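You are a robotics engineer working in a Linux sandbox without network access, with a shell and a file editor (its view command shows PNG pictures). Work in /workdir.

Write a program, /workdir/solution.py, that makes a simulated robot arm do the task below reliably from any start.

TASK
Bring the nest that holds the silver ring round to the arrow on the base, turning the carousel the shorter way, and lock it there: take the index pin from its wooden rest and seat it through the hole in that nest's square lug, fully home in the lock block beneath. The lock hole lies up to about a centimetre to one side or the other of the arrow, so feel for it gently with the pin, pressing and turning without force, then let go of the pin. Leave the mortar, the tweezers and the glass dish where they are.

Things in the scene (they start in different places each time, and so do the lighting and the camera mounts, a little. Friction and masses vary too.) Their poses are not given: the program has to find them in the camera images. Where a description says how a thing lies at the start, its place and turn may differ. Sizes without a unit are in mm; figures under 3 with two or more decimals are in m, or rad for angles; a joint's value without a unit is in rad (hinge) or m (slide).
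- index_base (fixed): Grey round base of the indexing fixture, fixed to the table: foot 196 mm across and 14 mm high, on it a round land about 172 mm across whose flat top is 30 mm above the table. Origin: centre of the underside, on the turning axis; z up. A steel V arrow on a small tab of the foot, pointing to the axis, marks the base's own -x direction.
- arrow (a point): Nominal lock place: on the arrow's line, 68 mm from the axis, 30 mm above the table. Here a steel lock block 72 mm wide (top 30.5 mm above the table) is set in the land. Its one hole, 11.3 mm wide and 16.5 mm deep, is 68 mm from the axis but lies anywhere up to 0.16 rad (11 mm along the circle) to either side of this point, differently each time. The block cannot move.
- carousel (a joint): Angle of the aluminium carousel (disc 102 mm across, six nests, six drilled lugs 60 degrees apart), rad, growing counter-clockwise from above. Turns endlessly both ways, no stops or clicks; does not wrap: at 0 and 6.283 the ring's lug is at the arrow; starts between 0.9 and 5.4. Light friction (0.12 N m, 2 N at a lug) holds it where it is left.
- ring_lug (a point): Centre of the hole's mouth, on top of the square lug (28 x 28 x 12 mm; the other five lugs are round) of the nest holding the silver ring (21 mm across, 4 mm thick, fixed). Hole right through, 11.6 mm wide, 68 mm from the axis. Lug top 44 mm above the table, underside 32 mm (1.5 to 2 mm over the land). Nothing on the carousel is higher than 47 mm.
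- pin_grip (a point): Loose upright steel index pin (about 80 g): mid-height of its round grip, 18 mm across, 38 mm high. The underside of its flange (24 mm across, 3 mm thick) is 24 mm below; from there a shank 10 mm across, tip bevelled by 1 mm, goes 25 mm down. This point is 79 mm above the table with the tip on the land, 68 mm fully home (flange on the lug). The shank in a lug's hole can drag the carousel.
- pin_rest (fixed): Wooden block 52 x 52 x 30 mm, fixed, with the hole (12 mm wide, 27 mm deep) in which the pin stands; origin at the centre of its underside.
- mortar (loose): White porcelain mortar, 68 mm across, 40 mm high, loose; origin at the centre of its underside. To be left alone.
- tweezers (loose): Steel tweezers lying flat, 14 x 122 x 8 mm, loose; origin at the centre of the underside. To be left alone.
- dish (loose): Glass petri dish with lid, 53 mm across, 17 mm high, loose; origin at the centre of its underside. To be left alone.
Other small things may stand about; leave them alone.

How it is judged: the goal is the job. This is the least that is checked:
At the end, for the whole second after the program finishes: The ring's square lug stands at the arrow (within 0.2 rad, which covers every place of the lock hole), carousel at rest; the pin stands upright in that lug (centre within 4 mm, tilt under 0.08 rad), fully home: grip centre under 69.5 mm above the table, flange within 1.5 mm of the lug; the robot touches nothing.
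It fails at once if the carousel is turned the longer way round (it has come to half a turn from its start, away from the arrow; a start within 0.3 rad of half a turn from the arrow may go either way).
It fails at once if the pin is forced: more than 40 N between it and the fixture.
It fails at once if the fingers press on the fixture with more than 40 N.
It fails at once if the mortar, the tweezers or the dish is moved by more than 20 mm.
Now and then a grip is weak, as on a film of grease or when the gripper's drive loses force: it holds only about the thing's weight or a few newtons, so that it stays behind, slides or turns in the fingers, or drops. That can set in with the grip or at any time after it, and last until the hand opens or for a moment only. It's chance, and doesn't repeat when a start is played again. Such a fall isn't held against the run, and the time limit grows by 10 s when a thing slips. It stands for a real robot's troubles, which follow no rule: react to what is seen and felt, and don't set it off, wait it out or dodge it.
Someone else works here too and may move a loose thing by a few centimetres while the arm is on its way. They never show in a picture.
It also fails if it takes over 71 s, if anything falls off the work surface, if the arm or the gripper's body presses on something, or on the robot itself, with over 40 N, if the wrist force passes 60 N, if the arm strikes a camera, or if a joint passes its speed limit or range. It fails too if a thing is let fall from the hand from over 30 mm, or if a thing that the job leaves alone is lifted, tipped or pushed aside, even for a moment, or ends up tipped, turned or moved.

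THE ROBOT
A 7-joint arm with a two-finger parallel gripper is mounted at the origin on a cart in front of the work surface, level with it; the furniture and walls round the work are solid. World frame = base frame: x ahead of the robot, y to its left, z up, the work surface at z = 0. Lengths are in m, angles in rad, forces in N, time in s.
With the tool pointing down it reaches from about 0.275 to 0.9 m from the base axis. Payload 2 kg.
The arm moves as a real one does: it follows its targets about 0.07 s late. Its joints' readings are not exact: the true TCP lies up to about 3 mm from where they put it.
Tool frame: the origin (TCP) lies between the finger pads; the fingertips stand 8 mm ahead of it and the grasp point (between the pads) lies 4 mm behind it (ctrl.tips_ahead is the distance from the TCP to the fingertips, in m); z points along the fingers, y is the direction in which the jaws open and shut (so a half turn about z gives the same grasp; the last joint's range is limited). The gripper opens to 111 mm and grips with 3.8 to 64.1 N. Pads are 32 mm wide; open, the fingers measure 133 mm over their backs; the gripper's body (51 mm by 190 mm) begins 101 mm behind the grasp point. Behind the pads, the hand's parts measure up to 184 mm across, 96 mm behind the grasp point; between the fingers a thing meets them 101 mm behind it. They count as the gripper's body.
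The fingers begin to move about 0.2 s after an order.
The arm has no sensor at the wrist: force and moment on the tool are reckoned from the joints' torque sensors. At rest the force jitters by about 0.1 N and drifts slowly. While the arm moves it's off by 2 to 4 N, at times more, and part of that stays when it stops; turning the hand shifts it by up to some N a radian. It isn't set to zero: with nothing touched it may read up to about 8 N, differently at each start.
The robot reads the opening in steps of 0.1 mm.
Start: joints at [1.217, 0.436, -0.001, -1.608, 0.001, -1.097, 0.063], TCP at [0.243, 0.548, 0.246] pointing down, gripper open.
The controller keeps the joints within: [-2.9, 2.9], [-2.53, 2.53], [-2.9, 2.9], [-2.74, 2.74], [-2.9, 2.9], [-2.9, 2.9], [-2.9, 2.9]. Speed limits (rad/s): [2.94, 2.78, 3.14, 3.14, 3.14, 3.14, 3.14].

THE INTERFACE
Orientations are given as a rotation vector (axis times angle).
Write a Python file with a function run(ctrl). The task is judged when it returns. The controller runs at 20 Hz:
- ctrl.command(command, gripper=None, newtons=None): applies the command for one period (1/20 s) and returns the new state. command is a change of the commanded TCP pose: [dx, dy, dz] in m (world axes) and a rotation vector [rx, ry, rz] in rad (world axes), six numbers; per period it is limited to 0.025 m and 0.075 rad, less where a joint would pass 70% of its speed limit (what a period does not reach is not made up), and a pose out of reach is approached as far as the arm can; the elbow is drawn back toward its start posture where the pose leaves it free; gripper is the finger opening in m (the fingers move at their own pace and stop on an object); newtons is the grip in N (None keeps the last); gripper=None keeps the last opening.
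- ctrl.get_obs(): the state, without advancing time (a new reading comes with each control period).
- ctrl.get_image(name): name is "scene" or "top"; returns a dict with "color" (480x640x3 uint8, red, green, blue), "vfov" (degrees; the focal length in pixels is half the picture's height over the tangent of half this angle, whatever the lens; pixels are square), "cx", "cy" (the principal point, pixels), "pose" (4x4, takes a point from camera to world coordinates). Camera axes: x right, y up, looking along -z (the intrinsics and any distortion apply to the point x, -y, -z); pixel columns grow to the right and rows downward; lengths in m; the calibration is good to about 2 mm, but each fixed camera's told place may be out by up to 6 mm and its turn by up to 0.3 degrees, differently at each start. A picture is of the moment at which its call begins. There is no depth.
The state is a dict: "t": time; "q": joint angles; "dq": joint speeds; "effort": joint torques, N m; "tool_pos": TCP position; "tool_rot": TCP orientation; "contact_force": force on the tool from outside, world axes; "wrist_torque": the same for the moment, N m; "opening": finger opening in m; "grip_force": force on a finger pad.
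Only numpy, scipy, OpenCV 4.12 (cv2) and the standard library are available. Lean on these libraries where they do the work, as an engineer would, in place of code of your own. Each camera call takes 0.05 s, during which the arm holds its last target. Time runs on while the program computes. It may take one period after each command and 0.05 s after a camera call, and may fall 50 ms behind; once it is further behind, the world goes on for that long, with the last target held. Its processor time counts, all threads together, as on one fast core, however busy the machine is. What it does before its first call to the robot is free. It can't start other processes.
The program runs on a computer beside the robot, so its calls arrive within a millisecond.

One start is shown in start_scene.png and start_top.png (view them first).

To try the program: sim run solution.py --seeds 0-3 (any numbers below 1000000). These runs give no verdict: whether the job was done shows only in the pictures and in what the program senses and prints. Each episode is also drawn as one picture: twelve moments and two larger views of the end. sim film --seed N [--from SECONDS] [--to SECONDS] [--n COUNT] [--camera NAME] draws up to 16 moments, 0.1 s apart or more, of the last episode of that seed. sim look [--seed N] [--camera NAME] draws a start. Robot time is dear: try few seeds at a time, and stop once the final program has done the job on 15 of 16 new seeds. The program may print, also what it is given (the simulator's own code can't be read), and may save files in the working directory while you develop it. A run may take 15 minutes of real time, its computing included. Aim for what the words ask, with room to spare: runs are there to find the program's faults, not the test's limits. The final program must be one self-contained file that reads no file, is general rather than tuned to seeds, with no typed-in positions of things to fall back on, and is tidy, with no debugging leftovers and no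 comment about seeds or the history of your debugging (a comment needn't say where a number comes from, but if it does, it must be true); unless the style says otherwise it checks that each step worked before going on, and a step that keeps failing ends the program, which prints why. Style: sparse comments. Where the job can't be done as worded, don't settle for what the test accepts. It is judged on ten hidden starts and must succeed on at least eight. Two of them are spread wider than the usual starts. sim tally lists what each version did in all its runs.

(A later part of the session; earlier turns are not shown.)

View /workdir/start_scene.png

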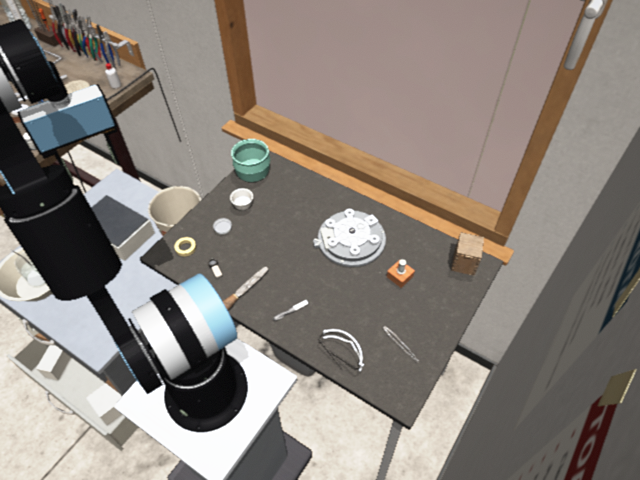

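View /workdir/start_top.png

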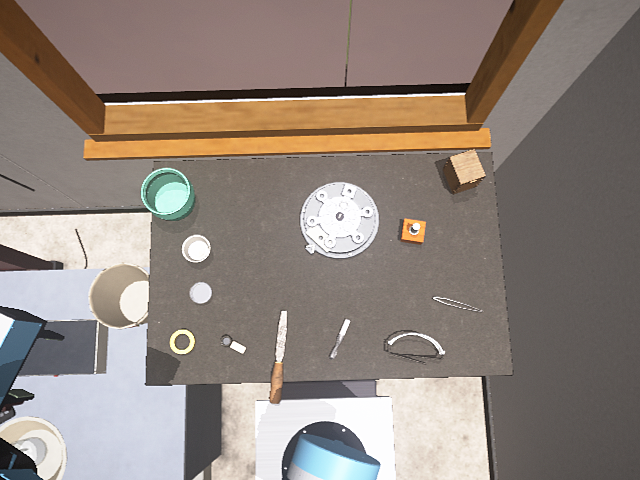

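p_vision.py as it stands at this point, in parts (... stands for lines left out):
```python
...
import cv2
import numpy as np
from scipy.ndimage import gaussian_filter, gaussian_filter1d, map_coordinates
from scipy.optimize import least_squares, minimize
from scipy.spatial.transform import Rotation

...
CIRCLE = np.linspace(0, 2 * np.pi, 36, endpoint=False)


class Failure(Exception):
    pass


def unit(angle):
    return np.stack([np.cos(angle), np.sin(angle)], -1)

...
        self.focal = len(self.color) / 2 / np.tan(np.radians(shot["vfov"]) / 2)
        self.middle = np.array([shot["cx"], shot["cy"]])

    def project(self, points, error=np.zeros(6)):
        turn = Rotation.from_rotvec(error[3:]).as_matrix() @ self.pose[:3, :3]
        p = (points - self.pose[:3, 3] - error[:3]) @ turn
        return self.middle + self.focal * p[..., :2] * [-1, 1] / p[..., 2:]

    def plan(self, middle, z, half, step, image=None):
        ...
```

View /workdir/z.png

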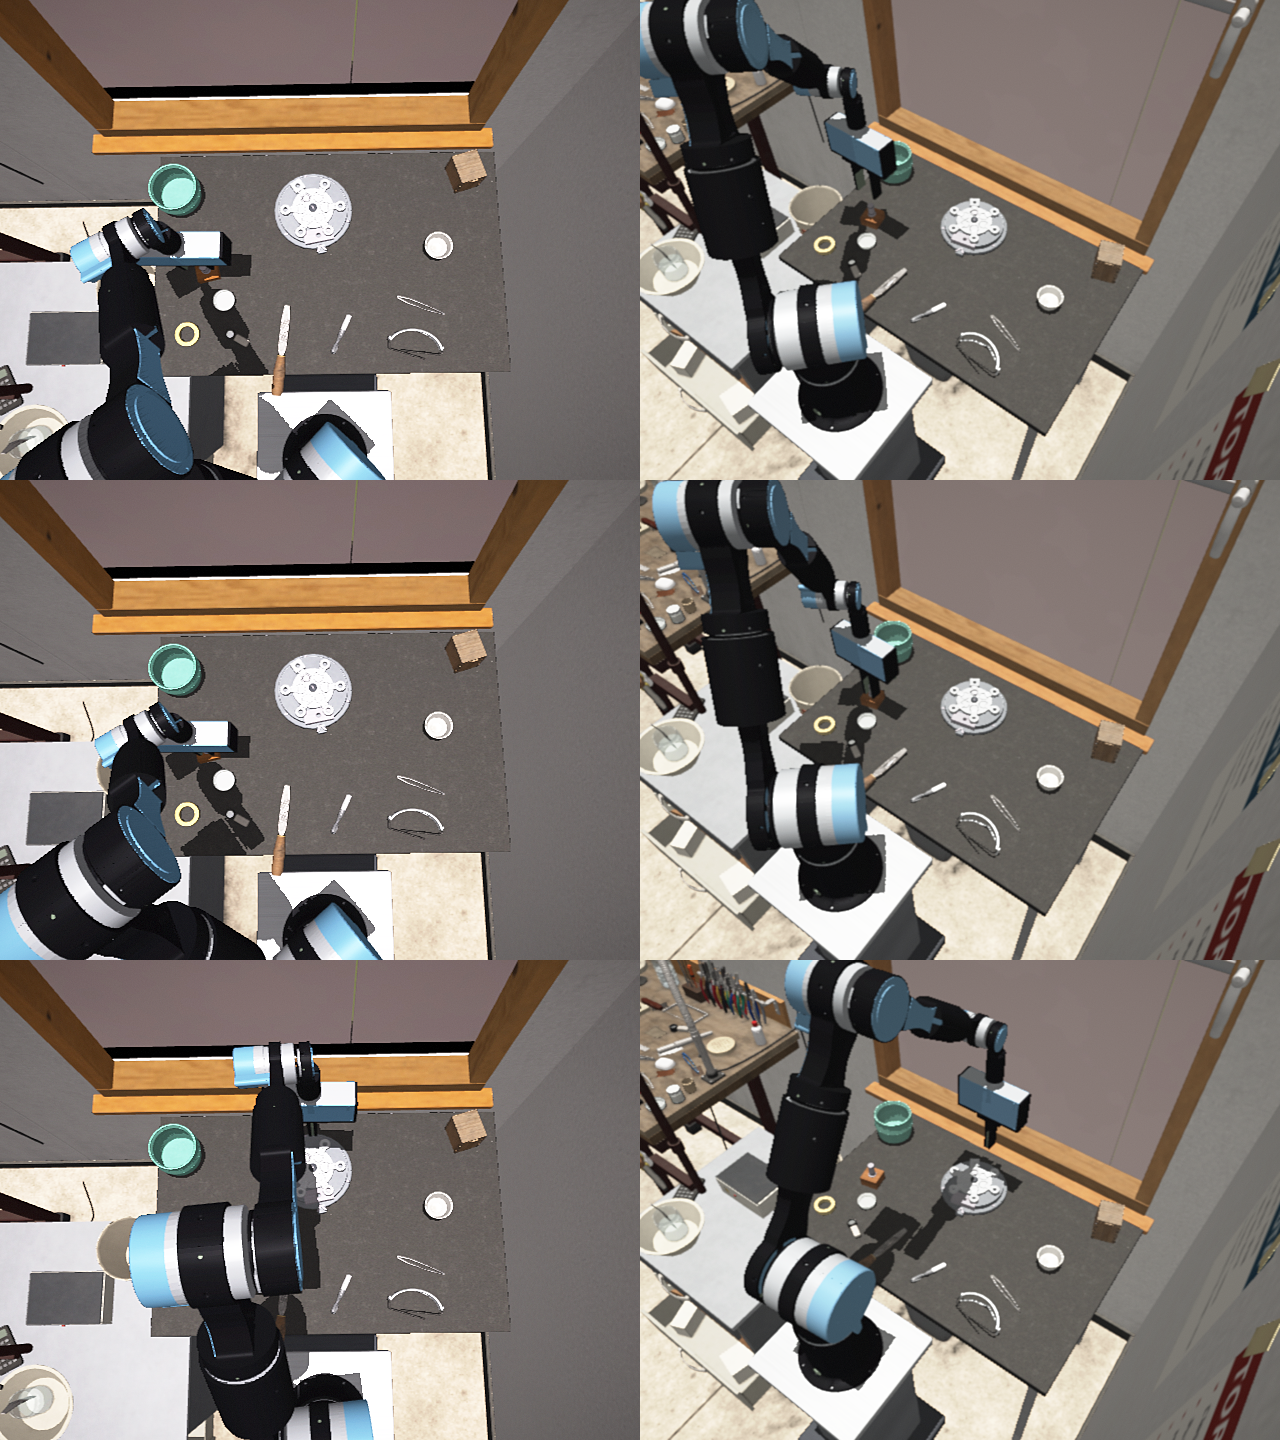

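```bash
cd /workdir; python3 - <<'E'
s=open('p_vision.py').read()
s=s.replace('''    def project(self, points, error=np.zeros(6)):
        turn = Rotation.from_rotvec(error[3:]).as_matrix() @ self.pose[:3, :3]
        p = (points - self.pose[:3, 3] - error[:3]) @ turn
''','''    def project(self, points):
        p = (points - self.pose[:3, 3]) @ self.pose[:3, :3]
''').replace('least_squares, ','')
open('p_vision.py','w').write(s)
E
cat > p_ctrl.py <<'E'


class Scene:
    """The fixture and the pin as the cameras see them, with the arm out of the way."""

    def __init__(self, ctrl):
        top, side = self.views = View(ctrl, "top"), View(ctrl, "scene")
        hub, quality = find_hub(top)
        axis, angle, fit = fit_carousel(top, hub)
        if quality < 0.12 or fit < 0.45:
            raise Failure("the carousel is not to be seen")
        self.arrow, quality = find_arrow(top, axis)
        if quality < 0.06:
            raise Failure("the arrow is not to be seen")
        head, quality = fit_pin_head(top, find_rest(top)[0], REST_TOP + HEAD_HEIGHT)
        if quality < 0.55:
            raise Failure("the pin is not to be seen in its rest")
        evidence = squareness(top, axis, angle).sum(1)

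        axis2, angle2, fit2 = fit_carousel(side, axis)
        head2, quality2 = fit_pin_head(side, head + axis2 - axis, REST_TOP + HEAD_HEIGHT)
        twist = wrap(6 * (angle2 - angle)) / 6
        if fit2 > 0.5 and abs(twist) < 0.04:
            evidence += squareness(side, axis2, angle + twist)[:, 1]
            angle += twist / 2
            if quality2 > 0.45 and np.linalg.norm(head2 - head - axis2 + axis) < 6 * MM:
                axis, head = (axis + axis2) / 2, (head + head2) / 2
        self.axis, self.pin = axis, head
        self.lug = angle + evidence.argmax() * np.pi / 3


# ---------------------------------------------------------------- arm

class Arm:
    """Keeps the commanded pose (tool down; yaw is the bearing of its x axis) and tares the force."""

    def __init__(self, ctrl):
        self.ctrl, self.obs = ctrl, ctrl.get_obs()
        self.pos = np.array(self.obs["tool_pos"])
        self.turn = Rotation.from_rotvec(self.obs["tool_rot"])
        self.yaw = bearing(self.turn.as_matrix()[:, 0])
        self.zero = np.zeros(3)
        self.holding = False

    def step(self, pos, yaw=None, **hand):
        self.yaw = self.yaw if yaw is None else yaw
        turn = Rotation.from_euler("xz", [np.pi, self.yaw])
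        change = np.append(pos - self.pos, (turn * self.turn.inv()).as_rotvec())
        self.pos, self.turn = np.array(pos), turn
        self.obs = self.ctrl.command(change, **hand)
        if self.holding and not self.has_pin:
            raise Slip("the pin slipped in the fingers")

    def wait(self, seconds, **hand):
        for _ in range(round(seconds / DT)):
            self.step(self.pos, **hand)

    def move(self, xy=None, z=None, yaw=None, speed=0.25):
        start = np.append(self.pos, self.yaw)
        end = np.hstack([start[part] if new is None else new
                         for part, new in ((slice(2), xy), (2, z), (3, yaw))])
        distance = np.linalg.norm(end[:3] - start[:3])
        seconds = max(distance / speed, abs(end[3] - start[3]) / 1.35, DT)
        for s in ramp(seconds, min(0.4, 0.1 + 4 * distance + abs(end[3] - start[3]))):
            pose = start + s * (end - start)
            self.step(pose[:3], pose[3])

    def raw_force(self):
        # The force's error acts as if at the wrist, so the moment about that point is nearly free of it.
        f, m = self.obs["contact_force"], self.obs["wrist_torque"]
        side = (np.array([-m[1], m[0]]) - WRIST_LEVER * f[:2]) / (TIP_LEVER - WRIST_LEVER)
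        return np.append(side, f[2])

    def tare(self, seconds=0.25):
        readings = []
        for _ in range(round(seconds / DT)):
            self.step(self.pos)
            readings.append(self.raw_force())
        self.zero = np.mean(readings[-3:], 0)

    @property
    def force(self):
        return self.raw_force() - self.zero

    @property
    def height(self):
        return self.obs["tool_pos"][2]

    @property
    def has_pin(self):
        return abs(self.obs["opening"] - GRIP_WIDTH) < 3 * MM

    def give(self, slack=0.6):
        """One period's sideways step that eases the sideways force."""
        side = self.force[:2]
        size = np.linalg.norm(side)
        return side / max(size, slack) * min(0.1 * max(size - slack, 0), 0.6) * MM

    def sink(self, newtons, speed):
        """One period's vertical step toward pressing with the given force."""
        push = self.force[2]
        if push < 1.5:
            return -speed * DT
        return np.clip((push - newtons) * 0.012 * MM, -speed * DT, 0.4 * MM)

    def press(self, floor, newtons, speed=4 * MM, dwell=0.2):
        """Sink, yielding sideways; True if stopped by something above the floor."""
        heights = []
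        for _ in range(round(12 / DT)):
            if self.height <= floor:
                return False
            heights = heights + [self.height] if self.force[2] > 0.7 * newtons else []
            n = round(dwell / DT)
            if len(heights) >= n and heights[-n] - heights[-1] < 0.15 * MM:
                return True
            self.step(self.pos + np.append(self.give(), self.sink(newtons, speed)))
        raise Failure("the hand does not go down")


def ramp(seconds, blend):
    """Progress from 0 to 1 for each period: constant speed, eased in and out."""
    ease = np.hanning(round(blend / DT) + 2)[1:-1]
    speed = np.convolve(np.ones(int(np.ceil(seconds / DT))), ease)
    return np.cumsum(speed) / speed.sum()


def wrist_limit(yaw, xy):
    return np.clip(yaw, bearing(xy) - WRIST_RANGE, bearing(xy) + WRIST_RANGE)


# ---------------------------------------------------------------- job

class Job:
    def __init__(self, ctrl):
        scene = Scene(ctrl)
        self.arm = Arm(ctrl)
        self.axis, self.rest = scene.axis, scene.pin
        self.angle = scene.lug
        self.arrow = scene.lug + wrap(scene.arrow - scene.lug)
        self.way = np.sign(self.arrow - self.angle)
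        # The jaws stay along the lug circle, so the pin is dragged by a pad and not by friction.
        middle = (self.angle + self.arrow) / 2 - bearing(self.axis)
        self.yaw_offset = -np.pi * np.round(middle / np.pi)
        # TCP height with the fingertips on the flange and the pin's tip at z = 0.
        self.hang = SHANK_LENGTH + FLANGE_THICK + ctrl.tips_ahead

    def lug_place(self):
        return self.axis + LUG_CIRCLE * unit(self.angle)

    def lug_yaw(self):
        return wrist_limit(self.angle + self.yaw_offset, self.lug_place())

    def pinch(self):
        """Close lightly on the standing pin and let it draw the hand to its middle."""
        arm = self.arm
        arm.tare(0.3)
        start = arm.pos[:2].copy()
        jaws = unit(arm.yaw + np.pi / 2)
        arm.wait(0.45, gripper=0, newtons=LIGHT_GRIP)
        for _ in range(round(2 / DT)):
            if abs(arm.force[:2] @ jaws) < 0.8 and arm.obs["opening"] < GRIP_WIDTH + 1.5 * MM:
                break
            arm.step(arm.pos + np.append(jaws * (arm.give(0.2) @ jaws), 0))
        drawn = (arm.pos[:2] - start) @ jaws
        arm.move(arm.pos[:2] + jaws * np.clip(3 * drawn, -0.7 * MM, 0.7 * MM))
        return arm.has_pin

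    def release(self):
        arm = self.arm
        arm.holding = False
        arm.wait(0.4, gripper=OPEN, newtons=FIRM_GRIP)
        for _ in range(round(1 / DT)):
            if arm.obs["opening"] > OPEN - 8 * MM:
                return
            arm.wait(DT)
        raise Failure("the hand does not open")

    def grasp(self, yaw):
        """Two pinches a quarter turn apart centre the pin both ways."""
        arm = self.arm
        if not self.pinch():
            raise Slip("no pin between the fingers")
        self.release()
        arm.move(yaw=yaw)
        if not self.pinch():
            raise Slip("no pin between the fingers")
        arm.wait(0.25, newtons=FIRM_GRIP)
        arm.holding = True

    def take_pin(self):
        arm = self.arm
        yaw = wrist_limit(self.lug_yaw(), self.rest)
        first = yaw - np.copysign(np.pi / 2, yaw - bearing(self.rest))
        arm.wait(DT, gripper=OPEN)
        arm.move(self.rest, TRAVEL_HEIGHT, first, speed=0.35)
        arm.move(z=REST_TOP - SHANK_LENGTH + self.hang + GRIP_GAP, speed=0.15)
        self.grasp(yaw)
        # The pin's felt place shows the cameras' offset, which the fixture shares.
        self.axis = self.axis + arm.pos[:2] - self.rest
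        self.rest = arm.pos[:2].copy()
        arm.move(z=TRAVEL_HEIGHT, speed=0.12)

    def enter_lug(self):
        arm = self.arm
        lug = self.lug_place()
        arm.move(lug, yaw=self.lug_yaw())
        top = LUG_TOP + self.hang
        arm.wait(0.15, newtons=LIGHT_GRIP)
        arm.move(z=top + GRIP_GAP + 3 * MM, speed=0.06)
        arm.tare()
        blocked = arm.press(top - 7 * MM, FIRM_PRESS, speed=6 * MM)
        top = arm.height if blocked else top
        for offset in PROBES:
            if not blocked:
                break
            arm.move(z=top + 0.8 * MM)
            arm.move(lug + offset)
            arm.tare(0.15)
            blocked = arm.press(top - 5 * MM, GENTLE_PRESS)
        if blocked:
            raise Slip("the pin does not find the lug's hole")
        if not arm.press(LAND_TOP + self.hang - 6 * MM, FIRM_PRESS, speed=6 * MM):
            raise Failure("no land felt under the lug")
        self.land = arm.height
        arm.wait(DT, newtons=FIRM_GRIP)
        arm.move(z=arm.pos[2] + 3 * MM)
        self.axis = arm.pos[:2] - LUG_CIRCLE * unit(self.angle)

    def swing(self, angle, dz=0.0):
        """One period along the lug circle, whose axis shifts to ease any radial force."""
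        arm = self.arm
        out = unit(self.angle)
        self.axis = self.axis + out * (arm.give() @ unit(self.angle) if False else self.radial_give())
        self.angle = angle
        arm.step(np.append(self.lug_place(), arm.pos[2] + dz), self.lug_yaw())

    def radial_give(self):
        radial = self.arm.force[:2] @ unit(self.angle)
        return np.clip(0.06 * (radial - np.clip(radial, -0.8, 0.8)), -0.4, 0.4) * MM

    def turn_carousel(self):
        arm = self.arm
        start, end = self.angle, self.arrow - self.way * SEARCH_SPAN
        for s in ramp(abs(end - start) * LUG_CIRCLE / 0.045, 0.6):
            self.swing(start + s * (end - start))
            if np.linalg.norm(arm.force[:2]) > 15:
                raise Slip("the carousel resists")

    def feel_for_hole(self):
        """Slide the lightly pressed pin across the lock block until it sinks."""
        arm = self.arm
        arm.tare()
        if not arm.press(self.land - 2 * MM, GENTLE_PRESS):
            return
        block = arm.height
        way = self.way
        for speed in (6 * MM, 4 * MM, 4 * MM):
            while way * (self.angle - self.arrow) < SEARCH_SPAN + 0.03:
                if arm.height < block - 2 * MM:
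                    return
                advance = way * speed * DT / LUG_CIRCLE if arm.force[2] > 2 else 0
                if np.linalg.norm(arm.force[:2]) > 15:
                    raise Slip("the pin sticks on the lock block")
                self.swing(self.angle + advance, arm.sink(GENTLE_PRESS, 3 * MM))
            way = -way
        raise Slip("no lock hole felt")

    def seat(self):
        arm = self.arm
        home = self.land - (LAND_TOP + SHANK_LENGTH - LUG_TOP)
        arm.wait(DT, newtons=LIGHT_GRIP)
        arm.press(home + 2 * MM, FIRM_PRESS, speed=8 * MM, dwell=0.5)
        arm.press(home - 3 * MM, FIRM_PRESS, dwell=0.3)
        if abs(arm.height - home) > 1 * MM:
            raise Slip("the pin does not go home")
        arm.move(z=arm.pos[2] + 0.5 * MM)
        self.release()
        arm.move(z=TRAVEL_HEIGHT + 20 * MM, speed=0.12)


def run(ctrl):
    try:
        job = Job(ctrl)
        job.take_pin()
        job.enter_lug()
        job.turn_carousel()
        job.feel_for_hole()
        job.seat()
        print("locked")
    except Failure as reason:
        print("stopped:", reason)
E
python3 - <<'E'
s=open('p_vision.py').read()
s=s.replace('''

class Failure(Exception):
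    pass
''','''
DT = 0.05
OPEN, GRIP_GAP, TRAVEL_HEIGHT = 50 * MM, 4 * MM, 0.125
LIGHT_GRIP, FIRM_GRIP = 4.0, 25.0
GENTLE_PRESS, FIRM_PRESS = 5.0, 14.0
WRIST_LEVER, TIP_LEVER, WRIST_RANGE = 0.065, 0.285, 2.65
SEARCH_SPAN = 0.2
PROBES = [r * MM * np.array([np.cos(a), np.sin(a)]) for r, n, phase in ((2.6, 6, 0), (4.5, 6, 0.5), (5.2, 6, 0))
          for a in (np.arange(n) + phase) * 2 * np.pi / n]


class Failure(Exception):
    pass


class Slip(Failure):
    """A step went wrong in a way that a fresh grip may mend."""
''')
c=open('p_ctrl.py').read().replace("(arm.give() @ unit(self.angle) if False else self.radial_give())","self.radial_give()")
open('solution.py','w').write(s+c)
E
cat > hook.py <<'E'

import pickle,time,sys as _s
LOG=[];IMG=[]
_step=Arm.step
def _st(self,*a,**k):
    f=_s._getframe(1);names=[]
    while f and f.f_code.co_name not in('run','_run'): names.append(f.f_code.co_name);f=f.f_back
    try: _step(self,*a,**k)
    finally: LOG.append(('.'.join(names[::-1]),self.pos.copy(),self.yaw,self.force,self.obs))
    INJECT(self,names)
Arm.step=_st
def INJECT(arm,names): pass
_V=View.__init__
def _vi(self,ctrl,name,*a,**k):
    _V(self,ctrl,name,*a,**k); IMG.append((name,(self.color*255).round().astype('u1'),self.pose,self.focal,self.middle))
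View.__init__=_vi
_run=run
def run(ctrl):
    try: _run(ctrl)
    finally:
        n='logs/%d.pkl'%time.time_ns(); pickle.dump((LOG,IMG),open(n,'wb')); print(n)
E
cat > show.py <<'E'
import pickle,sys,glob,numpy as np
np.set_printoptions(precision=2,suppress=True,linewidth=200,floatmode='fixed',sign=' ')
f=sys.argv[1]; f=sorted(glob.glob('logs/*'))[int(f)] if len(f)<4 else f
L=pickle.load(open(f,'rb'))[0]
def line(l): t,p,y,F,o=l; return '%5.2f %-30s'%(o['t'],t[-30:])+' %s %5.2f d%s F%s %.1f %.1f'%(p*1e3,y,(o['tool_pos']-p)*1e3,F,o['opening']*1e3,o['grip_force'])
if len(sys.argv)>2:
    a,b=map(float,sys.argv[2:4]);k=int(sys.argv[4]) if len(sys.argv)>4 else 1
    for l in [l for l in L if a<=l[4]['t']<=b][::k]: print(line(l))
else:
    i0=0
    for i,l in enumerate(L):
        if i==len(L)-1 or L[i+1][0]!=l[0]:
            F=np.array([x[3] for x in L[i0:i+1]]); print(line(l),'| max %.1f %.1f'%(np.hypot(F[:,0],F[:,1]).max(),F[:,2].max())); i0=i+1
E
mkdir -p logs; cat solution.py hook.py > dev.py; sim run dev.py --seeds 3; python3 show.py -1
```

```text
seed 3: ran (37.16 s, 0.51 s of it while the program computed)
  peaks (forces smoothed over 0.04 s; joint_speed as a share of its limit): {'wrist_N': 13.17, 'joint_speed': 0.35}
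  printed:
    locked
    logs/1799224486804547651.pkl
seed 3 drawn, picture: /workdir/pics/film_18_3.png
1 run
 0.76 take_pin.wait                  [ 243.19  547.99  245.76]  1.15 d[-0.00  0.00  0.00] F[ 0.09  0.24  1.24] 111.1 0.0 | max 0.3 1.2
 3.26 take_pin.move                  [ 443.96  280.36   45.00] -0.52 d[-0.69 -0.17 -0.51] F[ 0.09 -0.02  0.18] 50.0 0.0 | max 0.3 1.3
 3.56 take_pin.grasp.pinch.tare      [ 443.96  280.36   45.00] -0.52 d[ 0.36  0.88  1.22] F[-0.00 -0.00  0.22] 50.0 0.0 | max 0.1 0.4
 4.01 take_pin.grasp.pinch.wait      [ 443.96  280.36   45.00] -0.52 d[ 2.54  3.02  1.30] F[ 1.73  3.31 -0.52] 18.5 4.0 | max 6.9 5.0
 4.96 take_pin.grasp.pinch           [ 446.92  285.57   45.00] -0.52 d[-0.48 -0.64  0.48] F[ 0.81 -0.18  1.42] 17.8 4.0 | max 4.5 4.3
 5.06 take_pin.grasp.pinch.move      [ 447.26  286.18   45.00] -0.52 d[-0.82 -0.95  0.46] F[ 0.06 -0.52  0.51] 17.8 4.0 | max 0.5 0.5
 5.46 take_pin.grasp.release.wait    [ 447.26  286.18   45.00] -0.52 d[-0.01  0.39  0.72] F[-0.02 -0.00  0.06] 48.2 0.0 | max 1.1 2.6
 7.01 take_pin.grasp.move            [ 447.26  286.18   45.00] -2.09 d[-0.05  0.22  0.59] F[-0.07 -0.05  0.11] 50.0 0.0 | max 0.3 1.1
 7.31 take_pin.grasp.pinch.tare      [ 447.26  286.18   45.00] -2.09 d[ 0.41  0.39  0.97] F[ 0.02 -0.01 -0.15] 50.0 0.0 | max 0.1 0.3
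 7.76 take_pin.grasp.pinch.wait      [ 447.26  286.18   45.00] -2.09 d[-0.11  0.54  0.63] F[-0.65  0.29  0.34] 17.8 4.0 | max 0.7 0.3
 7.86 take_pin.grasp.pinch.move      [ 447.26  286.18   45.00] -2.09 d[-0.10  0.51  0.64] F[-0.82  0.47  0.10] 17.8 4.0 | max 0.9 0.1
 8.11 take_pin.grasp.wait            [ 447.26  286.18   45.00] -2.09 d[-0.10  0.48  0.65] F[-1.41  0.67  0.46] 17.4 25.0 | max 1.6 0.5
 9.16 take_pin.move                  [ 447.26  286.18  125.00] -2.09 d[ 0.46  1.63  1.69] F[ 0.07  0.08 -1.32] 17.4 25.0 | max 2.8 0.0
10.76 enter_lug.move                 [ 654.52   62.00  125.00] -2.56 d[-0.06 -3.07 -0.65] F[ 0.26 -0.09 -1.80] 17.4 25.0 | max 0.4 -0.2
10.91 enter_lug.wait                 [ 654.52   62.00  125.00] -2.56 d[-0.24  1.35  0.08] F[-0.07  0.11 -0.99] 17.8 4.0 | max 0.1 -1.0
11.76 enter_lug.move                 [ 654.52   62.00   87.00] -2.56 d[-0.22  0.38  0.39] F[ 0.05  0.03 -1.90] 17.8 4.0 | max 0.2 -0.4
12.01 enter_lug.tare                 [ 654.52   62.00   87.00] -2.56 d[ 0.04  0.35 -0.12] F[ 0.11  0.10 -1.55] 17.8 4.0 | max 0.1 -1.5
16.66 enter_lug.press                [ 653.31   62.10   76.76] -2.56 d[ 1.08  0.12  1.86] F[-0.96 -0.12 10.42] 17.8 5.6 | max 1.1 10.4
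16.86 enter_lug.move                 [ 657.12   62.00   79.42] -2.56 d[-2.99  0.48  0.52] F[-0.09  0.01 -0.75] 17.8 5.1 | max 0.8 8.9
17.01 enter_lug.tare                 [ 657.12   62.00   79.42] -2.56 d[ 0.98  0.54  1.39] F[ 0.07  0.00  0.39] 17.8 5.1 | max 0.1 0.6
17.46 enter_lug.press                [ 657.08   62.01   78.24] -2.56 d[ 0.59  0.47  1.32] F[-0.96  0.33  7.57] 17.8 5.5 | max 1.0 7.6
17.66 enter_lug.move                 [ 655.82   64.25   79.42] -2.56 d[ 1.65 -1.72  0.16] F[ 0.29 -0.38  6.23] 17.8 5.5 | max 1.2 8.8
17.81 enter_lug.tare                 [ 655.82   64.25   79.42] -2.56 d[ 0.92 -0.98  0.21] F[ 1.14 -1.10  4.04] 17.8 5.2 | max 1.6 5.5
18.61 enter_lug.press                [ 655.64   64.13   78.48] -2.56 d[ 0.40  0.71  1.02] F[-0.80 -0.45  3.72] 17.8 5.5 | max 1.0 3.7
18.81 enter_lug.move                 [ 653.22   64.25   79.42] -2.56 d[ 1.86  0.83  0.19] F[ 0.18  0.41 -1.08] 17.8 5.2 | max 0.9 3.2
18.96 enter_lug.tare                 [ 653.22   64.25   79.42] -2.56 d[-0.81  0.53  0.29] F[-1.21  1.06 -4.33] 17.8 4.7 | max 1.7 -2.1
19.56 enter_lug.press                [ 652.61   64.42   77.82] -2.56 d[ 0.71  0.64  1.50] F[-2.18  0.55  6.35] 17.8 5.2 | max 2.3 6.3
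19.76 enter_lug.move                 [ 651.92   62.00   79.42] -2.56 d[ 1.17  2.77  0.01] F[-1.09  1.55  2.60] 17.8 5.0 | max 2.1 7.0
19.91 enter_lug.tare                 [ 651.92   62.00   79.42] -2.56 d[ 0.35  0.33  0.04] F[-0.41  0.55  0.18] 17.8 4.7 | max 1.3 1.6
23.96 enter_lug.press                [ 650.17   61.42   63.66] -2.56 d[ 1.41  0.50  1.75] F[-1.24  0.35 11.95] 17.8 6.8 | max 1.3 11.9
24.01 enter_lug.wait                 [ 650.17   61.42   63.66] -2.56 d[ 1.42  0.50  1.75] F[-1.48  0.36 13.60] 17.4 30.3 | max 1.5 13.6
24.11 enter_lug.move                 [ 650.17   61.42   66.66] -2.56 d[ 1.39  0.51 -1.12] F[-0.31 -0.32  4.39] 17.4 29.5 | max 1.5 13.3
28.56 turn_carousel.swing            [ 527.17   22.31   66.66] -0.01 d[ 0.18  0.16  1.39] F[ 1.08  0.90 -3.40] 17.4 28.8 | max 2.7 -1.0
28.81 feel_for_hole.tare             [ 527.17   22.31   66.66] -0.01 d[ 0.03  0.47  0.99] F[ 0.98 -0.29 -1.85] 17.4 28.9 | max 1.3 -1.9
29.36 feel_for_hole.press            [ 527.06   22.38   65.25] -0.01 d[ 0.26  0.40  0.89] F[-0.80  0.43  4.84] 17.4 29.2 | max 1.1 5.5
32.16 feel_for_hole.swing            [ 528.49   11.04   63.28]  0.16 d[-0.12  0.24  0.86] F[ 0.70  0.05  1.26] 17.4 28.7 | max 3.4 6.7
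32.21 seat.wait                      [ 528.49   11.04   63.28]  0.16 d[-0.38  0.16  0.63] F[ 0.19 -0.33  0.83] 17.8 4.8 | max 0.4 0.8
34.21 seat.press                     [ 527.13   10.98   53.09]  0.16 d[ 1.20  0.35  1.43] F[-1.29  0.10 11.31] 17.8 6.4 | max 1.6 11.3
34.31 seat.move                      [ 527.13   10.98   53.59]  0.16 d[ 1.20  0.37  0.97] F[-0.94 -0.21  7.42] 17.8 6.1 | max 1.1 10.6
34.71 seat.release.wait              [ 527.13   10.98   53.59]  0.16 d[ 0.17  0.51  0.38] F[-0.74 -0.37  1.23] 48.2 0.0 | max 0.9 7.7
35.86 seat.move                      [ 527.13   10.98  145.00]  0.16 d[ 0.89  0.49  1.61] F[-0.77 -0.34  1.32] 50.0 0.0 | max 1.1 2.2
```

View /workdir/pics/film_18_3.png

```bash
cd /workdir; python3 show.py -1 3.9 5.1 2; echo; python3 show.py -1 12 17.5 2; echo;python3 show.py -1 19.9 28.5 5; echo; python3 show.py -1 28.8 34.3 2
```

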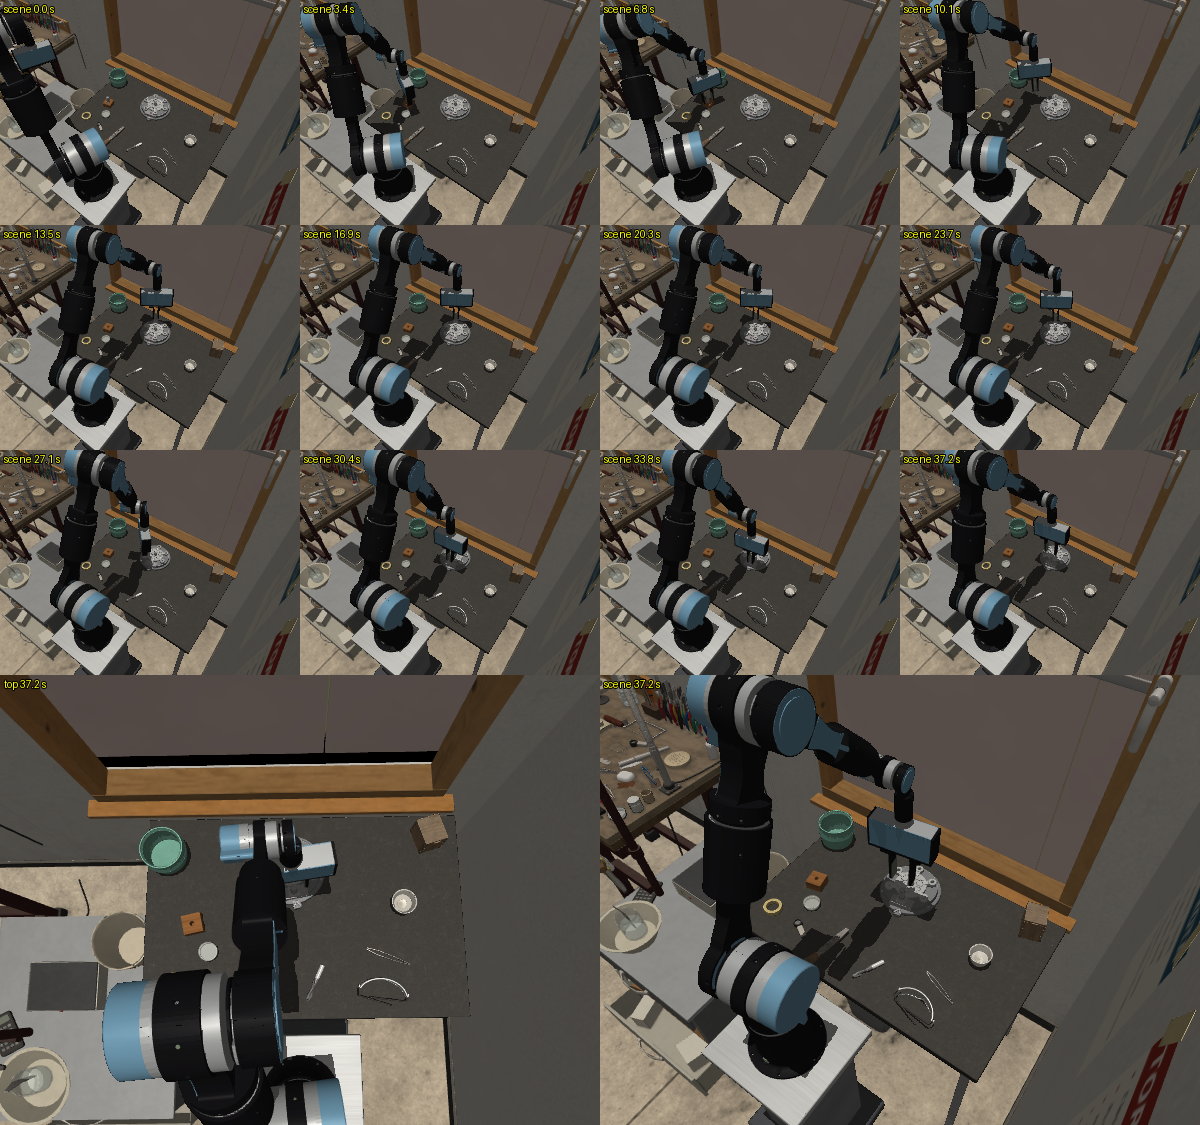

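```text
 3.91 take_pin.grasp.pinch.wait      [ 443.96  280.36   45.00] -0.52 d[ 1.65  1.77  0.96] F[ 2.54  6.41  5.02] 21.6 4.4
 4.01 take_pin.grasp.pinch.wait      [ 443.96  280.36   45.00] -0.52 d[ 2.54  3.02  1.30] F[ 1.73  3.31 -0.52] 18.5 4.0
 4.11 take_pin.grasp.pinch           [ 444.35  281.04   45.00] -0.52 d[ 2.15  2.22  1.30] F[ 1.83  3.57  0.31] 18.7 4.0
 4.21 take_pin.grasp.pinch           [ 444.72  281.69   45.00] -0.52 d[ 1.78  1.69  1.19] F[ 2.02  3.59  2.35] 18.5 4.0
 4.31 take_pin.grasp.pinch           [ 445.10  282.37   45.00] -0.52 d[ 1.40  1.20  1.09] F[ 1.91  3.28  3.11] 18.4 4.0
 4.41 take_pin.grasp.pinch           [ 445.46  283.00   45.00] -0.52 d[ 0.93  0.75  0.98] F[ 2.13  3.33  3.59] 18.3 4.0
 4.51 take_pin.grasp.pinch           [ 445.84  283.66   45.00] -0.52 d[ 0.48  0.34  0.84] F[ 2.24  3.34  4.30] 18.2 4.0
 4.61 take_pin.grasp.pinch           [ 446.19  284.29   45.00] -0.52 d[ 0.09 -0.02  0.73] F[ 2.01  2.73  4.07] 18.1 4.0
 4.71 take_pin.grasp.pinch           [ 446.49  284.82   45.00] -0.52 d[-0.19 -0.31  0.61] F[ 1.79  2.12  3.57] 17.9 4.0
 4.81 take_pin.grasp.pinch           [ 446.73  285.23   45.00] -0.52 d[-0.37 -0.52  0.51] F[ 1.55  1.42  3.46] 17.9 4.0
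 4.91 take_pin.grasp.pinch           [ 446.88  285.50   45.00] -0.52 d[-0.47 -0.64  0.49] F[ 1.12  0.36  2.31] 17.8 4.0
 5.01 take_pin.grasp.pinch.move      [ 447.09  285.87   45.00] -0.52 d[-0.63 -0.84  0.49] F[ 0.30 -0.41  0.33] 17.8 4.0

12.01 enter_lug.tare                 [ 654.52   62.00   87.00] -2.56 d[ 0.04  0.35 -0.12] F[ 0.11  0.10 -1.55] 17.8 4.0
12.11 enter_lug.press                [ 654.52   62.00   86.40] -2.56 d[ 0.27  0.43  0.92] F[-0.01  0.02  0.14] 17.8 4.0
12.21 enter_lug.press                [ 654.52   62.00   85.80] -2.56 d[ 0.33  0.45  1.17] F[ 0.04 -0.06  0.04] 17.8 4.0
12.31 enter_lug.press                [ 654.52   62.00   85.20] -2.56 d[ 0.22  0.43  1.03] F[-0.08  0.00  0.01] 17.8 4.0
12.41 enter_lug.press                [ 654.52   62.00   84.60] -2.56 d[ 0.17  0.41  0.95] F[-0.11 -0.01  0.28] 17.8 4.0
12.51 enter_lug.press                [ 654.52   62.00   84.00] -2.56 d[ 0.20  0.41  0.97] F[ 0.02 -0.09  0.05] 17.8 4.0
12.61 enter_lug.press                [ 654.52   62.00   83.55] -2.56 d[ 0.28  0.38  1.05] F[-0.41  0.12  3.13] 17.8 4.0
12.71 enter_lug.press                [ 654.52   62.00   83.30] -2.56 d[ 0.38  0.38  1.21] F[-0.67  0.20  4.20] 17.8 4.0
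12.81 enter_lug.press                [ 654.50   62.00   83.07] -2.56 d[ 0.45  0.38  1.33] F[-0.86  0.20  5.83] 17.8 4.0
12.91 enter_lug.press                [ 654.43   62.02   82.89] -2.56 d[ 0.53  0.39  1.35] F[-0.90  0.34  6.60] 17.8 4.0
13.01 enter_lug.press                [ 654.37   62.05   82.71] -2.56 d[ 0.62  0.41  1.37] F[-0.82  0.31  6.66] 17.8 4.0
13.11 enter_lug.press                [ 654.32   62.07   82.53] -2.56 d[ 0.68  0.42  1.42] F[-0.77  0.34  6.82] 17.8 4.0
13.21 enter_lug.press                [ 654.29   62.08   82.36] -2.56 d[ 0.71  0.42  1.43] F[-0.68  0.29  6.82] 17.8 4.0
13.31 enter_lug.press                [ 654.26   62.09   82.18] -2.56 d[ 0.72  0.43  1.44] F[-0.66  0.27  6.76] 17.8 4.0
13.41 enter_lug.press                [ 654.24   62.10   82.01] -2.56 d[ 0.73  0.41  1.44] F[-0.63  0.33  6.52] 17.8 4.0
13.51 enter_lug.press                [ 654.21   62.11   81.83] -2.56 d[ 0.73  0.41  1.44] F[-0.70  0.24  6.79] 17.8 4.0
13.61 enter_lug.press                [ 654.19   62.12   81.65] -2.56 d[ 0.73  0.40  1.43] F[-0.65  0.23  6.50] 17.8 4.0
13.71 enter_lug.press                [ 654.18   62.12   81.47] -2.56 d[ 0.72  0.39  1.44] F[-0.63  0.25  6.68] 17.8 4.0
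13.81 enter_lug.press                [ 654.17   62.13   81.30] -2.56 d[ 0.72  0.38  1.44] F[-0.66  0.26  6.87] 17.8 4.0
13.91 enter_lug.press                [ 654.15   62.14   81.12] -2.56 d[ 0.73  0.37  1.43] F[-0.70  0.23  6.73] 17.8 4.0
14.01 enter_lug.press                [ 654.13   62.14   80.95] -2.56 d[ 0.73  0.36  1.43] F[-0.68  0.14  6.78] 17.8 4.0
14.11 enter_lug.press                [ 654.11   62.15   80.78] -2.56 d[ 0.73  0.36  1.43] F[-0.66  0.16  6.79] 17.8 4.0
14.21 enter_lug.press                [ 654.09   62.15   80.61] -2.56 d[ 0.73  0.35  1.43] F[-0.68  0.19  6.83] 17.8 4.0
14.31 enter_lug.press                [ 654.07   62.15   80.43] -2.56 d[ 0.73  0.34  1.43] F[-0.63  0.12  6.63] 17.8 4.0
14.41 enter_lug.press                [ 654.06   62.16   80.26] -2.56 d[ 0.72  0.33  1.43] F[-0.65  0.11  6.66] 17.8 4.0
14.51 enter_lug.press                [ 654.05   62.16   80.09] -2.56 d[ 0.72  0.33  1.44] F[-0.67  0.08  6.64] 17.8 4.0
14.61 enter_lug.press                [ 654.03   62.16   79.91] -2.56 d[ 0.72  0.32  1.44] F[-0.68  0.08  6.79] 17.8 4.0
14.71 enter_lug.press                [ 654.02   62.16   79.73] -2.56 d[ 0.72  0.31  1.43] F[-0.64  0.08  6.54] 17.8 4.0
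14.81 enter_lug.press                [ 654.01   62.16   79.55] -2.56 d[ 0.71  0.30  1.43] F[-0.59  0.08  6.60] 17.8 4.0
14.91 enter_lug.press                [ 654.00   62.16   79.38] -2.56 d[ 0.71  0.30  1.43] F[-0.63  0.04  6.71] 17.8 4.0
15.01 enter_lug.press                [ 654.00   62.16   79.20] -2.56 d[ 0.71  0.30  1.43] F[-0.61  0.02  6.56] 17.8 4.0
15.11 enter_lug.press                [ 653.99   62.16   79.03] -2.56 d[ 0.70  0.29  1.43] F[-0.62  0.03  6.59] 17.8 4.0
15.21 enter_lug.press                [ 653.98   62.16   78.85] -2.56 d[ 0.70  0.28  1.42] F[-0.69 -0.02  6.66] 17.8 4.0
15.31 enter_lug.press                [ 653.97   62.16   78.68] -2.56 d[ 0.70  0.28  1.42] F[-0.72 -0.01  6.81] 17.8 4.0
15.41 enter_lug.press                [ 653.95   62.16   78.50] -2.56 d[ 0.70  0.27  1.42] F[-0.68 -0.00  6.86] 17.8 4.0
15.51 enter_lug.press                [ 653.93   62.16   78.33] -2.56 d[ 0.69  0.26  1.42] F[-0.66 -0.00  6.71] 17.8 4.0
15.61 enter_lug.press                [ 653.92   62.16   78.15] -2.56 d[ 0.69  0.26  1.42] F[-0.68 -0.07  6.73] 17.8 4.0
15.71 enter_lug.press                [ 653.90   62.16   77.98] -2.56 d[ 0.69  0.25  1.42] F[-0.71 -0.01  6.86] 17.8 4.0
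15.81 enter_lug.press                [ 653.88   62.16   77.81] -2.56 d[ 0.69  0.24  1.43] F[-0.76 -0.04  7.47] 17.8 4.2
15.91 enter_lug.press                [ 653.84   62.16   77.65] -2.56 d[ 0.71  0.20  1.48] F[-0.83 -0.11  7.78] 17.8 4.3
16.01 enter_lug.press                [ 653.79   62.15   77.50] -2.56 d[ 0.75  0.18  1.52] F[-0.93 -0.16  8.15] 17.8 4.5
16.11 enter_lug.press                [ 653.72   62.14   77.36] -2.56 d[ 0.79  0.16  1.57] F[-0.91 -0.12  8.54] 17.8 4.8
16.21 enter_lug.press                [ 653.65   62.13   77.23] -2.56 d[ 0.84  0.16  1.64] F[-1.00 -0.06  8.99] 17.8 4.9
16.31 enter_lug.press                [ 653.57   62.13   77.12] -2.56 d[ 0.90  0.15  1.69] F[-0.99 -0.14  9.27] 17.8 5.2
16.41 enter_lug.press                [ 653.50   62.12   77.01] -2.56 d[ 0.95  0.15  1.74] F[-0.96 -0.09  9.58] 17.8 5.3
16.51 enter_lug.press                [ 653.42   62.11   76.90] -2.56 d[ 0.99  0.14  1.79] F[-1.06 -0.07 10.04] 17.8 5.5
16.61 enter_lug.press                [ 653.35   62.11   76.81] -2.56 d[ 1.04  0.13  1.83] F[-1.00 -0.15 10.16] 17.8 5.6
16.71 enter_lug.move                 [ 653.31   62.10   78.09] -2.56 d[ 1.06  0.12  0.54] F[-0.81 -0.15  8.89] 17.8 5.6
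16.81 enter_lug.move                 [ 655.21   62.05   79.42] -2.56 d[-1.08  0.34  0.00] F[ 0.05 -0.05  0.04] 17.8 5.1
16.91 enter_lug.tare                 [ 657.12   62.00   79.42] -2.56 d[-1.28  0.61  1.31] F[-0.08 -0.06  0.42] 17.8 5.1
17.01 enter_lug.tare                 [ 657.12   62.00   79.42] -2.56 d[ 0.98  0.54  1.39] F[ 0.07  0.00  0.39] 17.8 5.1
17.11 enter_lug.press                [ 657.12   62.00   79.02] -2.56 d[ 0.71  0.34  1.45] F[-0.17 -0.07 -0.01] 17.8 5.1
17.21 enter_lug.press                [ 657.12   62.00   78.62] -2.56 d[ 0.67  0.47  1.57] F[-0.09 -0.01  0.10] 17.8 5.1
17.31 enter_lug.press                [ 657.12   62.00   78.22] -2.56 d[ 0.41  0.49  1.45] F[-0.16  0.03  3.71] 17.8 5.3
17.41 enter_lug.press                [ 657.11   62.00   78.22] -2.56 d[ 0.53  0.48  1.37] F[-0.85  0.31  6.62] 17.8 5.5

19.91 enter_lug.tare                 [ 651.92   62.00   79.42] -2.56 d[ 0.35  0.33  0.04] F[-0.41  0.55  0.18] 17.8 4.7
20.16 enter_lug.press                [ 651.92   61.99   78.42] -2.56 d[ 0.27  0.24  0.92] F[-0.16 -0.75  0.54] 17.8 4.7
20.41 enter_lug.press                [ 651.86   61.87   77.92] -2.56 d[ 0.38  0.38  1.16] F[-0.55 -0.78  2.89] 17.8 4.8
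20.66 enter_lug.press                [ 651.75   61.75   77.83] -2.56 d[ 0.42  0.44  1.01] F[-0.59 -0.70  3.98] 17.8 4.9
20.91 enter_lug.press                [ 651.67   61.66   77.01] -2.56 d[-0.05  0.60  1.19] F[-0.83 -0.36 -0.89] 17.8 4.5
21.16 enter_lug.press                [ 651.47   61.59   76.01] -2.56 d[ 0.18  0.54  1.17] F[-1.04 -0.34 -0.64] 17.8 4.5
21.41 enter_lug.press                [ 651.26   61.51   75.01] -2.56 d[ 0.28  0.48  0.96] F[-0.91 -0.29 -0.51] 17.8 4.5
21.66 enter_lug.press                [ 651.10   61.46   74.01] -2.56 d[ 0.34  0.45  0.98] F[-0.77 -0.27 -0.47] 17.8 4.5
21.91 enter_lug.press                [ 651.00   61.41   73.01] -2.56 d[ 0.35  0.44  0.97] F[-0.75 -0.38 -0.25] 17.8 4.5
22.16 enter_lug.press                [ 650.95   61.38   71.71] -2.56 d[ 0.34  0.43  1.14] F[-0.52 -0.34 -0.58] 17.8 4.5
22.41 enter_lug.press                [ 650.92   61.36   70.21] -2.56 d[ 0.29  0.41  1.05] F[-0.50 -0.45 -0.19] 17.8 4.5
22.66 enter_lug.press                [ 650.90   61.34   68.71] -2.56 d[ 0.28  0.41  1.08] F[-0.41 -0.46 -0.37] 17.8 4.5
22.91 enter_lug.press                [ 650.90   61.33   67.21] -2.56 d[ 0.27  0.42  1.08] F[-0.43 -0.47 -0.40] 17.8 4.5
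23.16 enter_lug.press                [ 650.89   61.33   65.71] -2.56 d[ 0.28  0.44  1.08] F[-0.24 -0.42 -0.48] 17.8 4.5
23.41 enter_lug.press                [ 650.88   61.33   64.40] -2.56 d[ 0.44  0.46  1.31] F[-1.02  0.10  6.48] 17.8 4.8
23.66 enter_lug.press                [ 650.58   61.35   63.97] -2.56 d[ 0.92  0.50  1.64] F[-1.27  0.19  8.32] 17.8 5.4
23.91 enter_lug.press                [ 650.24   61.41   63.70] -2.56 d[ 1.33  0.51  1.75] F[-1.33  0.23 11.29] 17.8 6.6
24.16 turn_carousel.swing            [ 650.16   61.44   66.66] -2.56 d[ 1.07  0.47 -0.76] F[-0.09 -0.56 -1.07] 17.4 29.0
24.41 turn_carousel.swing            [ 648.63   63.67   66.66] -2.52 d[ 1.24 -1.17 -0.14] F[ 2.05 -0.95 -1.53] 17.4 29.0
24.66 turn_carousel.swing            [ 642.62   71.06   66.66] -2.38 d[ 2.23 -1.82  0.38] F[ 1.99 -1.29 -2.72] 17.4 28.9
24.91 turn_carousel.swing            [ 634.34   78.50   66.66] -2.22 d[ 2.39 -1.52  0.58] F[ 1.79 -1.32 -3.03] 17.4 28.9
25.16 turn_carousel.swing            [ 624.95   84.49   66.66] -2.06 d[ 2.60 -1.25  0.64] F[ 1.52 -1.53 -2.01] 17.4 28.9
25.41 turn_carousel.swing            [ 614.71   88.85   66.66] -1.89 d[ 2.74 -0.94  0.66] F[ 1.52 -1.78 -2.00] 17.4 28.8
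25.66 turn_carousel.swing            [ 603.86   91.36   66.66] -1.73 d[ 2.89 -0.55  0.69] F[ 1.58 -1.90 -2.10] 17.4 28.8
25.91 turn_carousel.swing            [ 592.74   91.92   66.66] -1.57 d[ 3.02 -0.03  0.72] F[ 1.81 -1.90 -1.89] 17.4 28.8
26.16 turn_carousel.swing            [ 581.67   90.63   66.66] -1.40 d[ 3.11  0.51  0.76] F[ 2.00 -1.71 -2.90] 17.4 28.8
26.41 turn_carousel.swing            [ 570.97   87.49   66.66] -1.24 d[ 3.13  1.11  0.80] F[ 2.14 -1.61 -2.33] 17.4 28.8
26.66 turn_carousel.swing            [ 560.95   82.62   66.66] -1.07 d[ 3.06  1.73  0.83] F[ 2.32 -1.25 -3.02] 17.4 28.8
26.91 turn_carousel.swing            [ 551.84   76.19   66.66] -0.91 d[ 2.89  2.31  0.85] F[ 2.39 -0.90 -2.67] 17.4 28.7
27.16 turn_carousel.swing            [ 543.90   68.37   66.66] -0.75 d[ 2.62  2.83  0.86] F[ 2.35 -0.35 -3.39] 17.4 28.7
27.41 turn_carousel.swing            [ 537.28   59.40   66.66] -0.58 d[ 2.28  3.28  0.86] F[ 2.14  0.03 -3.82] 17.4 28.7
27.66 turn_carousel.swing            [ 532.18   49.50   66.66] -0.42 d[ 1.87  3.62  0.86] F[ 2.02  0.47 -3.93] 17.4 28.7
27.91 turn_carousel.swing            [ 528.74   38.91   66.66] -0.25 d[ 1.40  3.87  0.87] F[ 2.04  0.54 -2.36] 17.4 28.7
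28.16 turn_carousel.swing            [ 527.12   28.24   66.66] -0.10 d[ 0.83  3.72  0.85] F[ 1.62  0.93 -3.10] 17.4 28.8
28.41 turn_carousel.swing            [ 527.01   22.67   66.66] -0.01 d[ 0.38  2.00  0.83] F[ 1.96  0.97 -2.42] 17.4 28.8

28.81 feel_for_hole.tare             [ 527.17   22.31   66.66] -0.01 d[ 0.03  0.47  0.99] F[ 0.98 -0.29 -1.85] 17.4 28.9
28.91 feel_for_hole.press            [ 527.17   22.31   66.26] -0.01 d[ 0.02  0.54  1.15] F[-0.01  0.11 -0.06] 17.4 28.9
29.01 feel_for_hole.press            [ 527.17   22.31   65.86] -0.01 d[ 0.02  0.49  1.05] F[-0.02  0.17  0.19] 17.4 28.9
29.11 feel_for_hole.press            [ 527.17   22.31   65.46] -0.01 d[ 0.03  0.45  0.93] F[-0.10  0.13  0.42] 17.4 28.9
29.21 feel_for_hole.press            [ 527.17   22.31   65.24] -0.01 d[ 0.15  0.44  0.90] F[-0.75  0.59  5.46] 17.4 29.2
29.31 feel_for_hole.press            [ 527.10   22.36   65.25] -0.01 d[ 0.24  0.40  0.89] F[-0.89  0.46  5.01] 17.4 29.2
29.41 feel_for_hole.swing            [ 527.17   22.01   65.25] -0.00 d[ 0.14  0.76  0.89] F[-0.76  0.64  5.00] 17.4 29.2
29.51 feel_for_hole.swing            [ 527.16   21.41   65.26]  0.01 d[ 0.22  1.24  0.84] F[-1.19  1.94  6.30] 17.4 29.2
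29.61 feel_for_hole.swing            [ 527.11   20.81   65.29]  0.01 d[ 0.35  1.63  0.79] F[-1.24  3.05  6.52] 17.4 29.0
29.71 feel_for_hole.swing            [ 527.09   20.21   65.33]  0.02 d[ 0.46  1.80  0.79] F[-0.91  3.27  5.74] 17.4 28.8
29.81 feel_for_hole.swing            [ 527.10   19.61   65.34]  0.03 d[ 0.50  1.64  0.78] F[-0.64  3.28  5.44] 17.4 28.8
29.91 feel_for_hole.swing            [ 527.12   19.01   65.35]  0.04 d[ 0.52  1.32  0.76] F[-0.52  3.31  6.10] 17.4 28.8
30.01 feel_for_hole.swing            [ 527.15   18.41   65.38]  0.05 d[ 0.53  1.10  0.73] F[-0.35  3.22  5.70] 17.4 28.8
30.11 feel_for_hole.swing            [ 527.18   17.81   65.39]  0.06 d[ 0.52  0.95  0.72] F[-0.15  3.04  5.74] 17.4 28.7
30.21 feel_for_hole.swing            [ 527.22   17.21   65.41]  0.07 d[ 0.52  0.86  0.70] F[ 0.02  2.95  5.24] 17.4 28.7
30.31 feel_for_hole.swing            [ 527.26   16.61   65.41]  0.08 d[ 0.53  0.81  0.70] F[ 0.02  2.85  4.65] 17.4 28.7
30.41 feel_for_hole.swing            [ 527.31   16.02   65.40]  0.08 d[ 0.53  0.79  0.70] F[-0.02  2.75  4.25] 17.4 28.7
30.51 feel_for_hole.swing            [ 527.36   15.42   65.38]  0.09 d[ 0.51  0.77  0.72] F[ 0.13  2.64  3.57] 17.4 28.7
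30.61 feel_for_hole.swing            [ 527.42   14.82   65.35]  0.10 d[ 0.50  0.75  0.74] F[ 0.31  2.57  3.34] 17.4 28.7
30.71 feel_for_hole.swing            [ 527.49   14.22   65.31]  0.11 d[ 0.49  0.74  0.77] F[ 0.51  2.48  3.77] 17.4 28.7
30.81 feel_for_hole.swing            [ 527.56   13.63   65.28]  0.12 d[ 0.47  0.74  0.77] F[ 0.70  2.34  3.62] 17.4 28.7
30.91 feel_for_hole.swing            [ 527.66   13.04   65.25]  0.13 d[ 0.42  0.74  0.77] F[ 0.87  2.33  3.79] 17.4 28.7
31.01 feel_for_hole.swing            [ 527.79   12.45   65.22]  0.14 d[ 0.34  0.74  0.75] F[ 0.96  2.20  3.64] 17.4 28.7
31.11 feel_for_hole.swing            [ 527.92   11.86   65.19]  0.15 d[ 0.26  0.71  0.73] F[ 0.93  2.00  2.99] 17.4 28.7
31.21 feel_for_hole.swing            [ 528.07   11.28   65.14]  0.16 d[ 0.18  0.67  0.70] F[ 1.12  1.77  2.34] 17.4 28.6
31.31 feel_for_hole.swing            [ 528.18   10.99   65.06]  0.16 d[ 0.13  0.34  0.68] F[ 1.13  1.56  1.64] 17.4 28.6
31.41 feel_for_hole.swing            [ 528.25   11.00   64.87]  0.16 d[ 0.10  0.08  0.79] F[ 1.05  1.56  1.55] 17.4 28.6
31.51 feel_for_hole.swing            [ 528.30   11.01   64.79]  0.16 d[ 0.03  0.13  0.70] F[ 0.94  1.10  1.40] 17.4 28.6
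31.61 feel_for_hole.swing            [ 528.33   11.02   64.49]  0.16 d[-0.03  0.20  0.83] F[ 0.92  0.72  1.42] 17.4 28.7
31.71 feel_for_hole.swing            [ 528.36   11.02   64.19]  0.16 d[-0.09  0.23  0.88] F[ 1.13  0.60  1.60] 17.4 28.7
31.81 feel_for_hole.swing            [ 528.42   11.03   64.11]  0.16 d[-0.14  0.23  0.74] F[ 1.16  0.51  1.67] 17.4 28.7
31.91 feel_for_hole.swing            [ 528.46   11.04   64.03]  0.16 d[-0.16  0.24  0.71] F[ 0.97  0.38  1.44] 17.4 28.7
32.01 feel_for_hole.swing            [ 528.49   11.04   63.73]  0.16 d[-0.16  0.24  0.91] F[ 0.86  0.25  1.49] 17.4 28.7
32.11 feel_for_hole.swing            [ 528.49   11.04   63.43]  0.16 d[-0.13  0.24  0.90] F[ 0.72  0.14  1.41] 17.4 28.7
32.21 seat.wait                      [ 528.49   11.04   63.28]  0.16 d[-0.38  0.16  0.63] F[ 0.19 -0.33  0.83] 17.8 4.8
32.31 seat.press                     [ 528.49   11.04   62.48]  0.16 d[-0.46  0.13  1.07] F[-0.04 -0.41  0.74] 17.8 4.7
32.41 seat.press                     [ 528.49   11.04   61.68]  0.16 d[-0.39  0.17  1.14] F[-0.20 -0.54  0.62] 17.8 4.7
32.51 seat.press                     [ 528.49   11.04   60.88]  0.16 d[-0.33  0.25  1.03] F[-0.29 -0.53  0.62] 17.8 4.7
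32.61 seat.press                     [ 528.49   11.04   60.08]  0.16 d[-0.25  0.32  1.01] F[-0.51 -0.45  0.45] 17.8 4.7
32.71 seat.press                     [ 528.48   11.03   59.28]  0.16 d[-0.16  0.38  1.05] F[-0.58 -0.44  0.66] 17.8 4.7
32.81 seat.press                     [ 528.46   11.01   58.48]  0.16 d[-0.09  0.42  1.09] F[-0.55 -0.41  0.88] 17.8 4.7
32.91 seat.press                     [ 528.44   11.00   57.68]  0.16 d[-0.01  0.43  1.12] F[-0.62 -0.39  0.84] 17.8 4.7
33.01 seat.press                     [ 528.42   10.99   56.88]  0.16 d[ 0.07  0.43  1.14] F[-0.53 -0.41  0.99] 17.8 4.7
33.11 seat.press                     [ 528.40   10.97   56.08]  0.16 d[ 0.14  0.43  1.16] F[-0.56 -0.40  1.28] 17.8 4.7
33.21 seat.press                     [ 528.38   10.96   55.28]  0.16 d[ 0.17  0.43  1.17] F[-0.61 -0.35  0.92] 17.8 4.7
33.31 seat.press                     [ 528.36   10.95   54.68]  0.16 d[ 0.20  0.43  0.99] F[-0.63 -0.42  0.76] 17.8 4.7
33.41 seat.press                     [ 528.34   10.94   54.28]  0.16 d[ 0.16  0.43  0.86] F[-0.83 -0.31  2.63] 17.8 4.8
33.51 seat.press                     [ 528.26   10.92   54.03]  0.16 d[ 0.21  0.42  1.00] F[-1.23 -0.01  5.38] 17.8 5.0
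33.61 seat.press                     [ 528.11   10.92   53.83]  0.16 d[ 0.34  0.41  1.12] F[-1.42 -0.05  5.91] 17.8 5.1
33.71 seat.press                     [ 527.95   10.91   53.64]  0.16 d[ 0.43  0.41  1.11] F[-1.35 -0.10  6.26] 17.8 5.5
33.81 seat.press                     [ 527.79   10.91   53.46]  0.16 d[ 0.54  0.41  1.10] F[-1.50  0.16  8.81] 17.8 6.2
33.91 seat.press                     [ 527.60   10.93   53.35]  0.16 d[ 0.73  0.40  1.19] F[-1.52  0.14  9.75] 17.8 6.2
34.01 seat.press                     [ 527.43   10.95   53.25]  0.16 d[ 0.91  0.38  1.29] F[-1.38  0.16 10.04] 17.8 6.3
34.11 seat.press                     [ 527.27   10.96   53.16]  0.16 d[ 1.06  0.37  1.37] F[-1.30  0.14 10.74] 17.8 6.3
34.21 seat.press                     [ 527.13   10.98   53.09]  0.16 d[ 1.20  0.35  1.43] F[-1.29  0.10 11.31] 17.8 6.4
```

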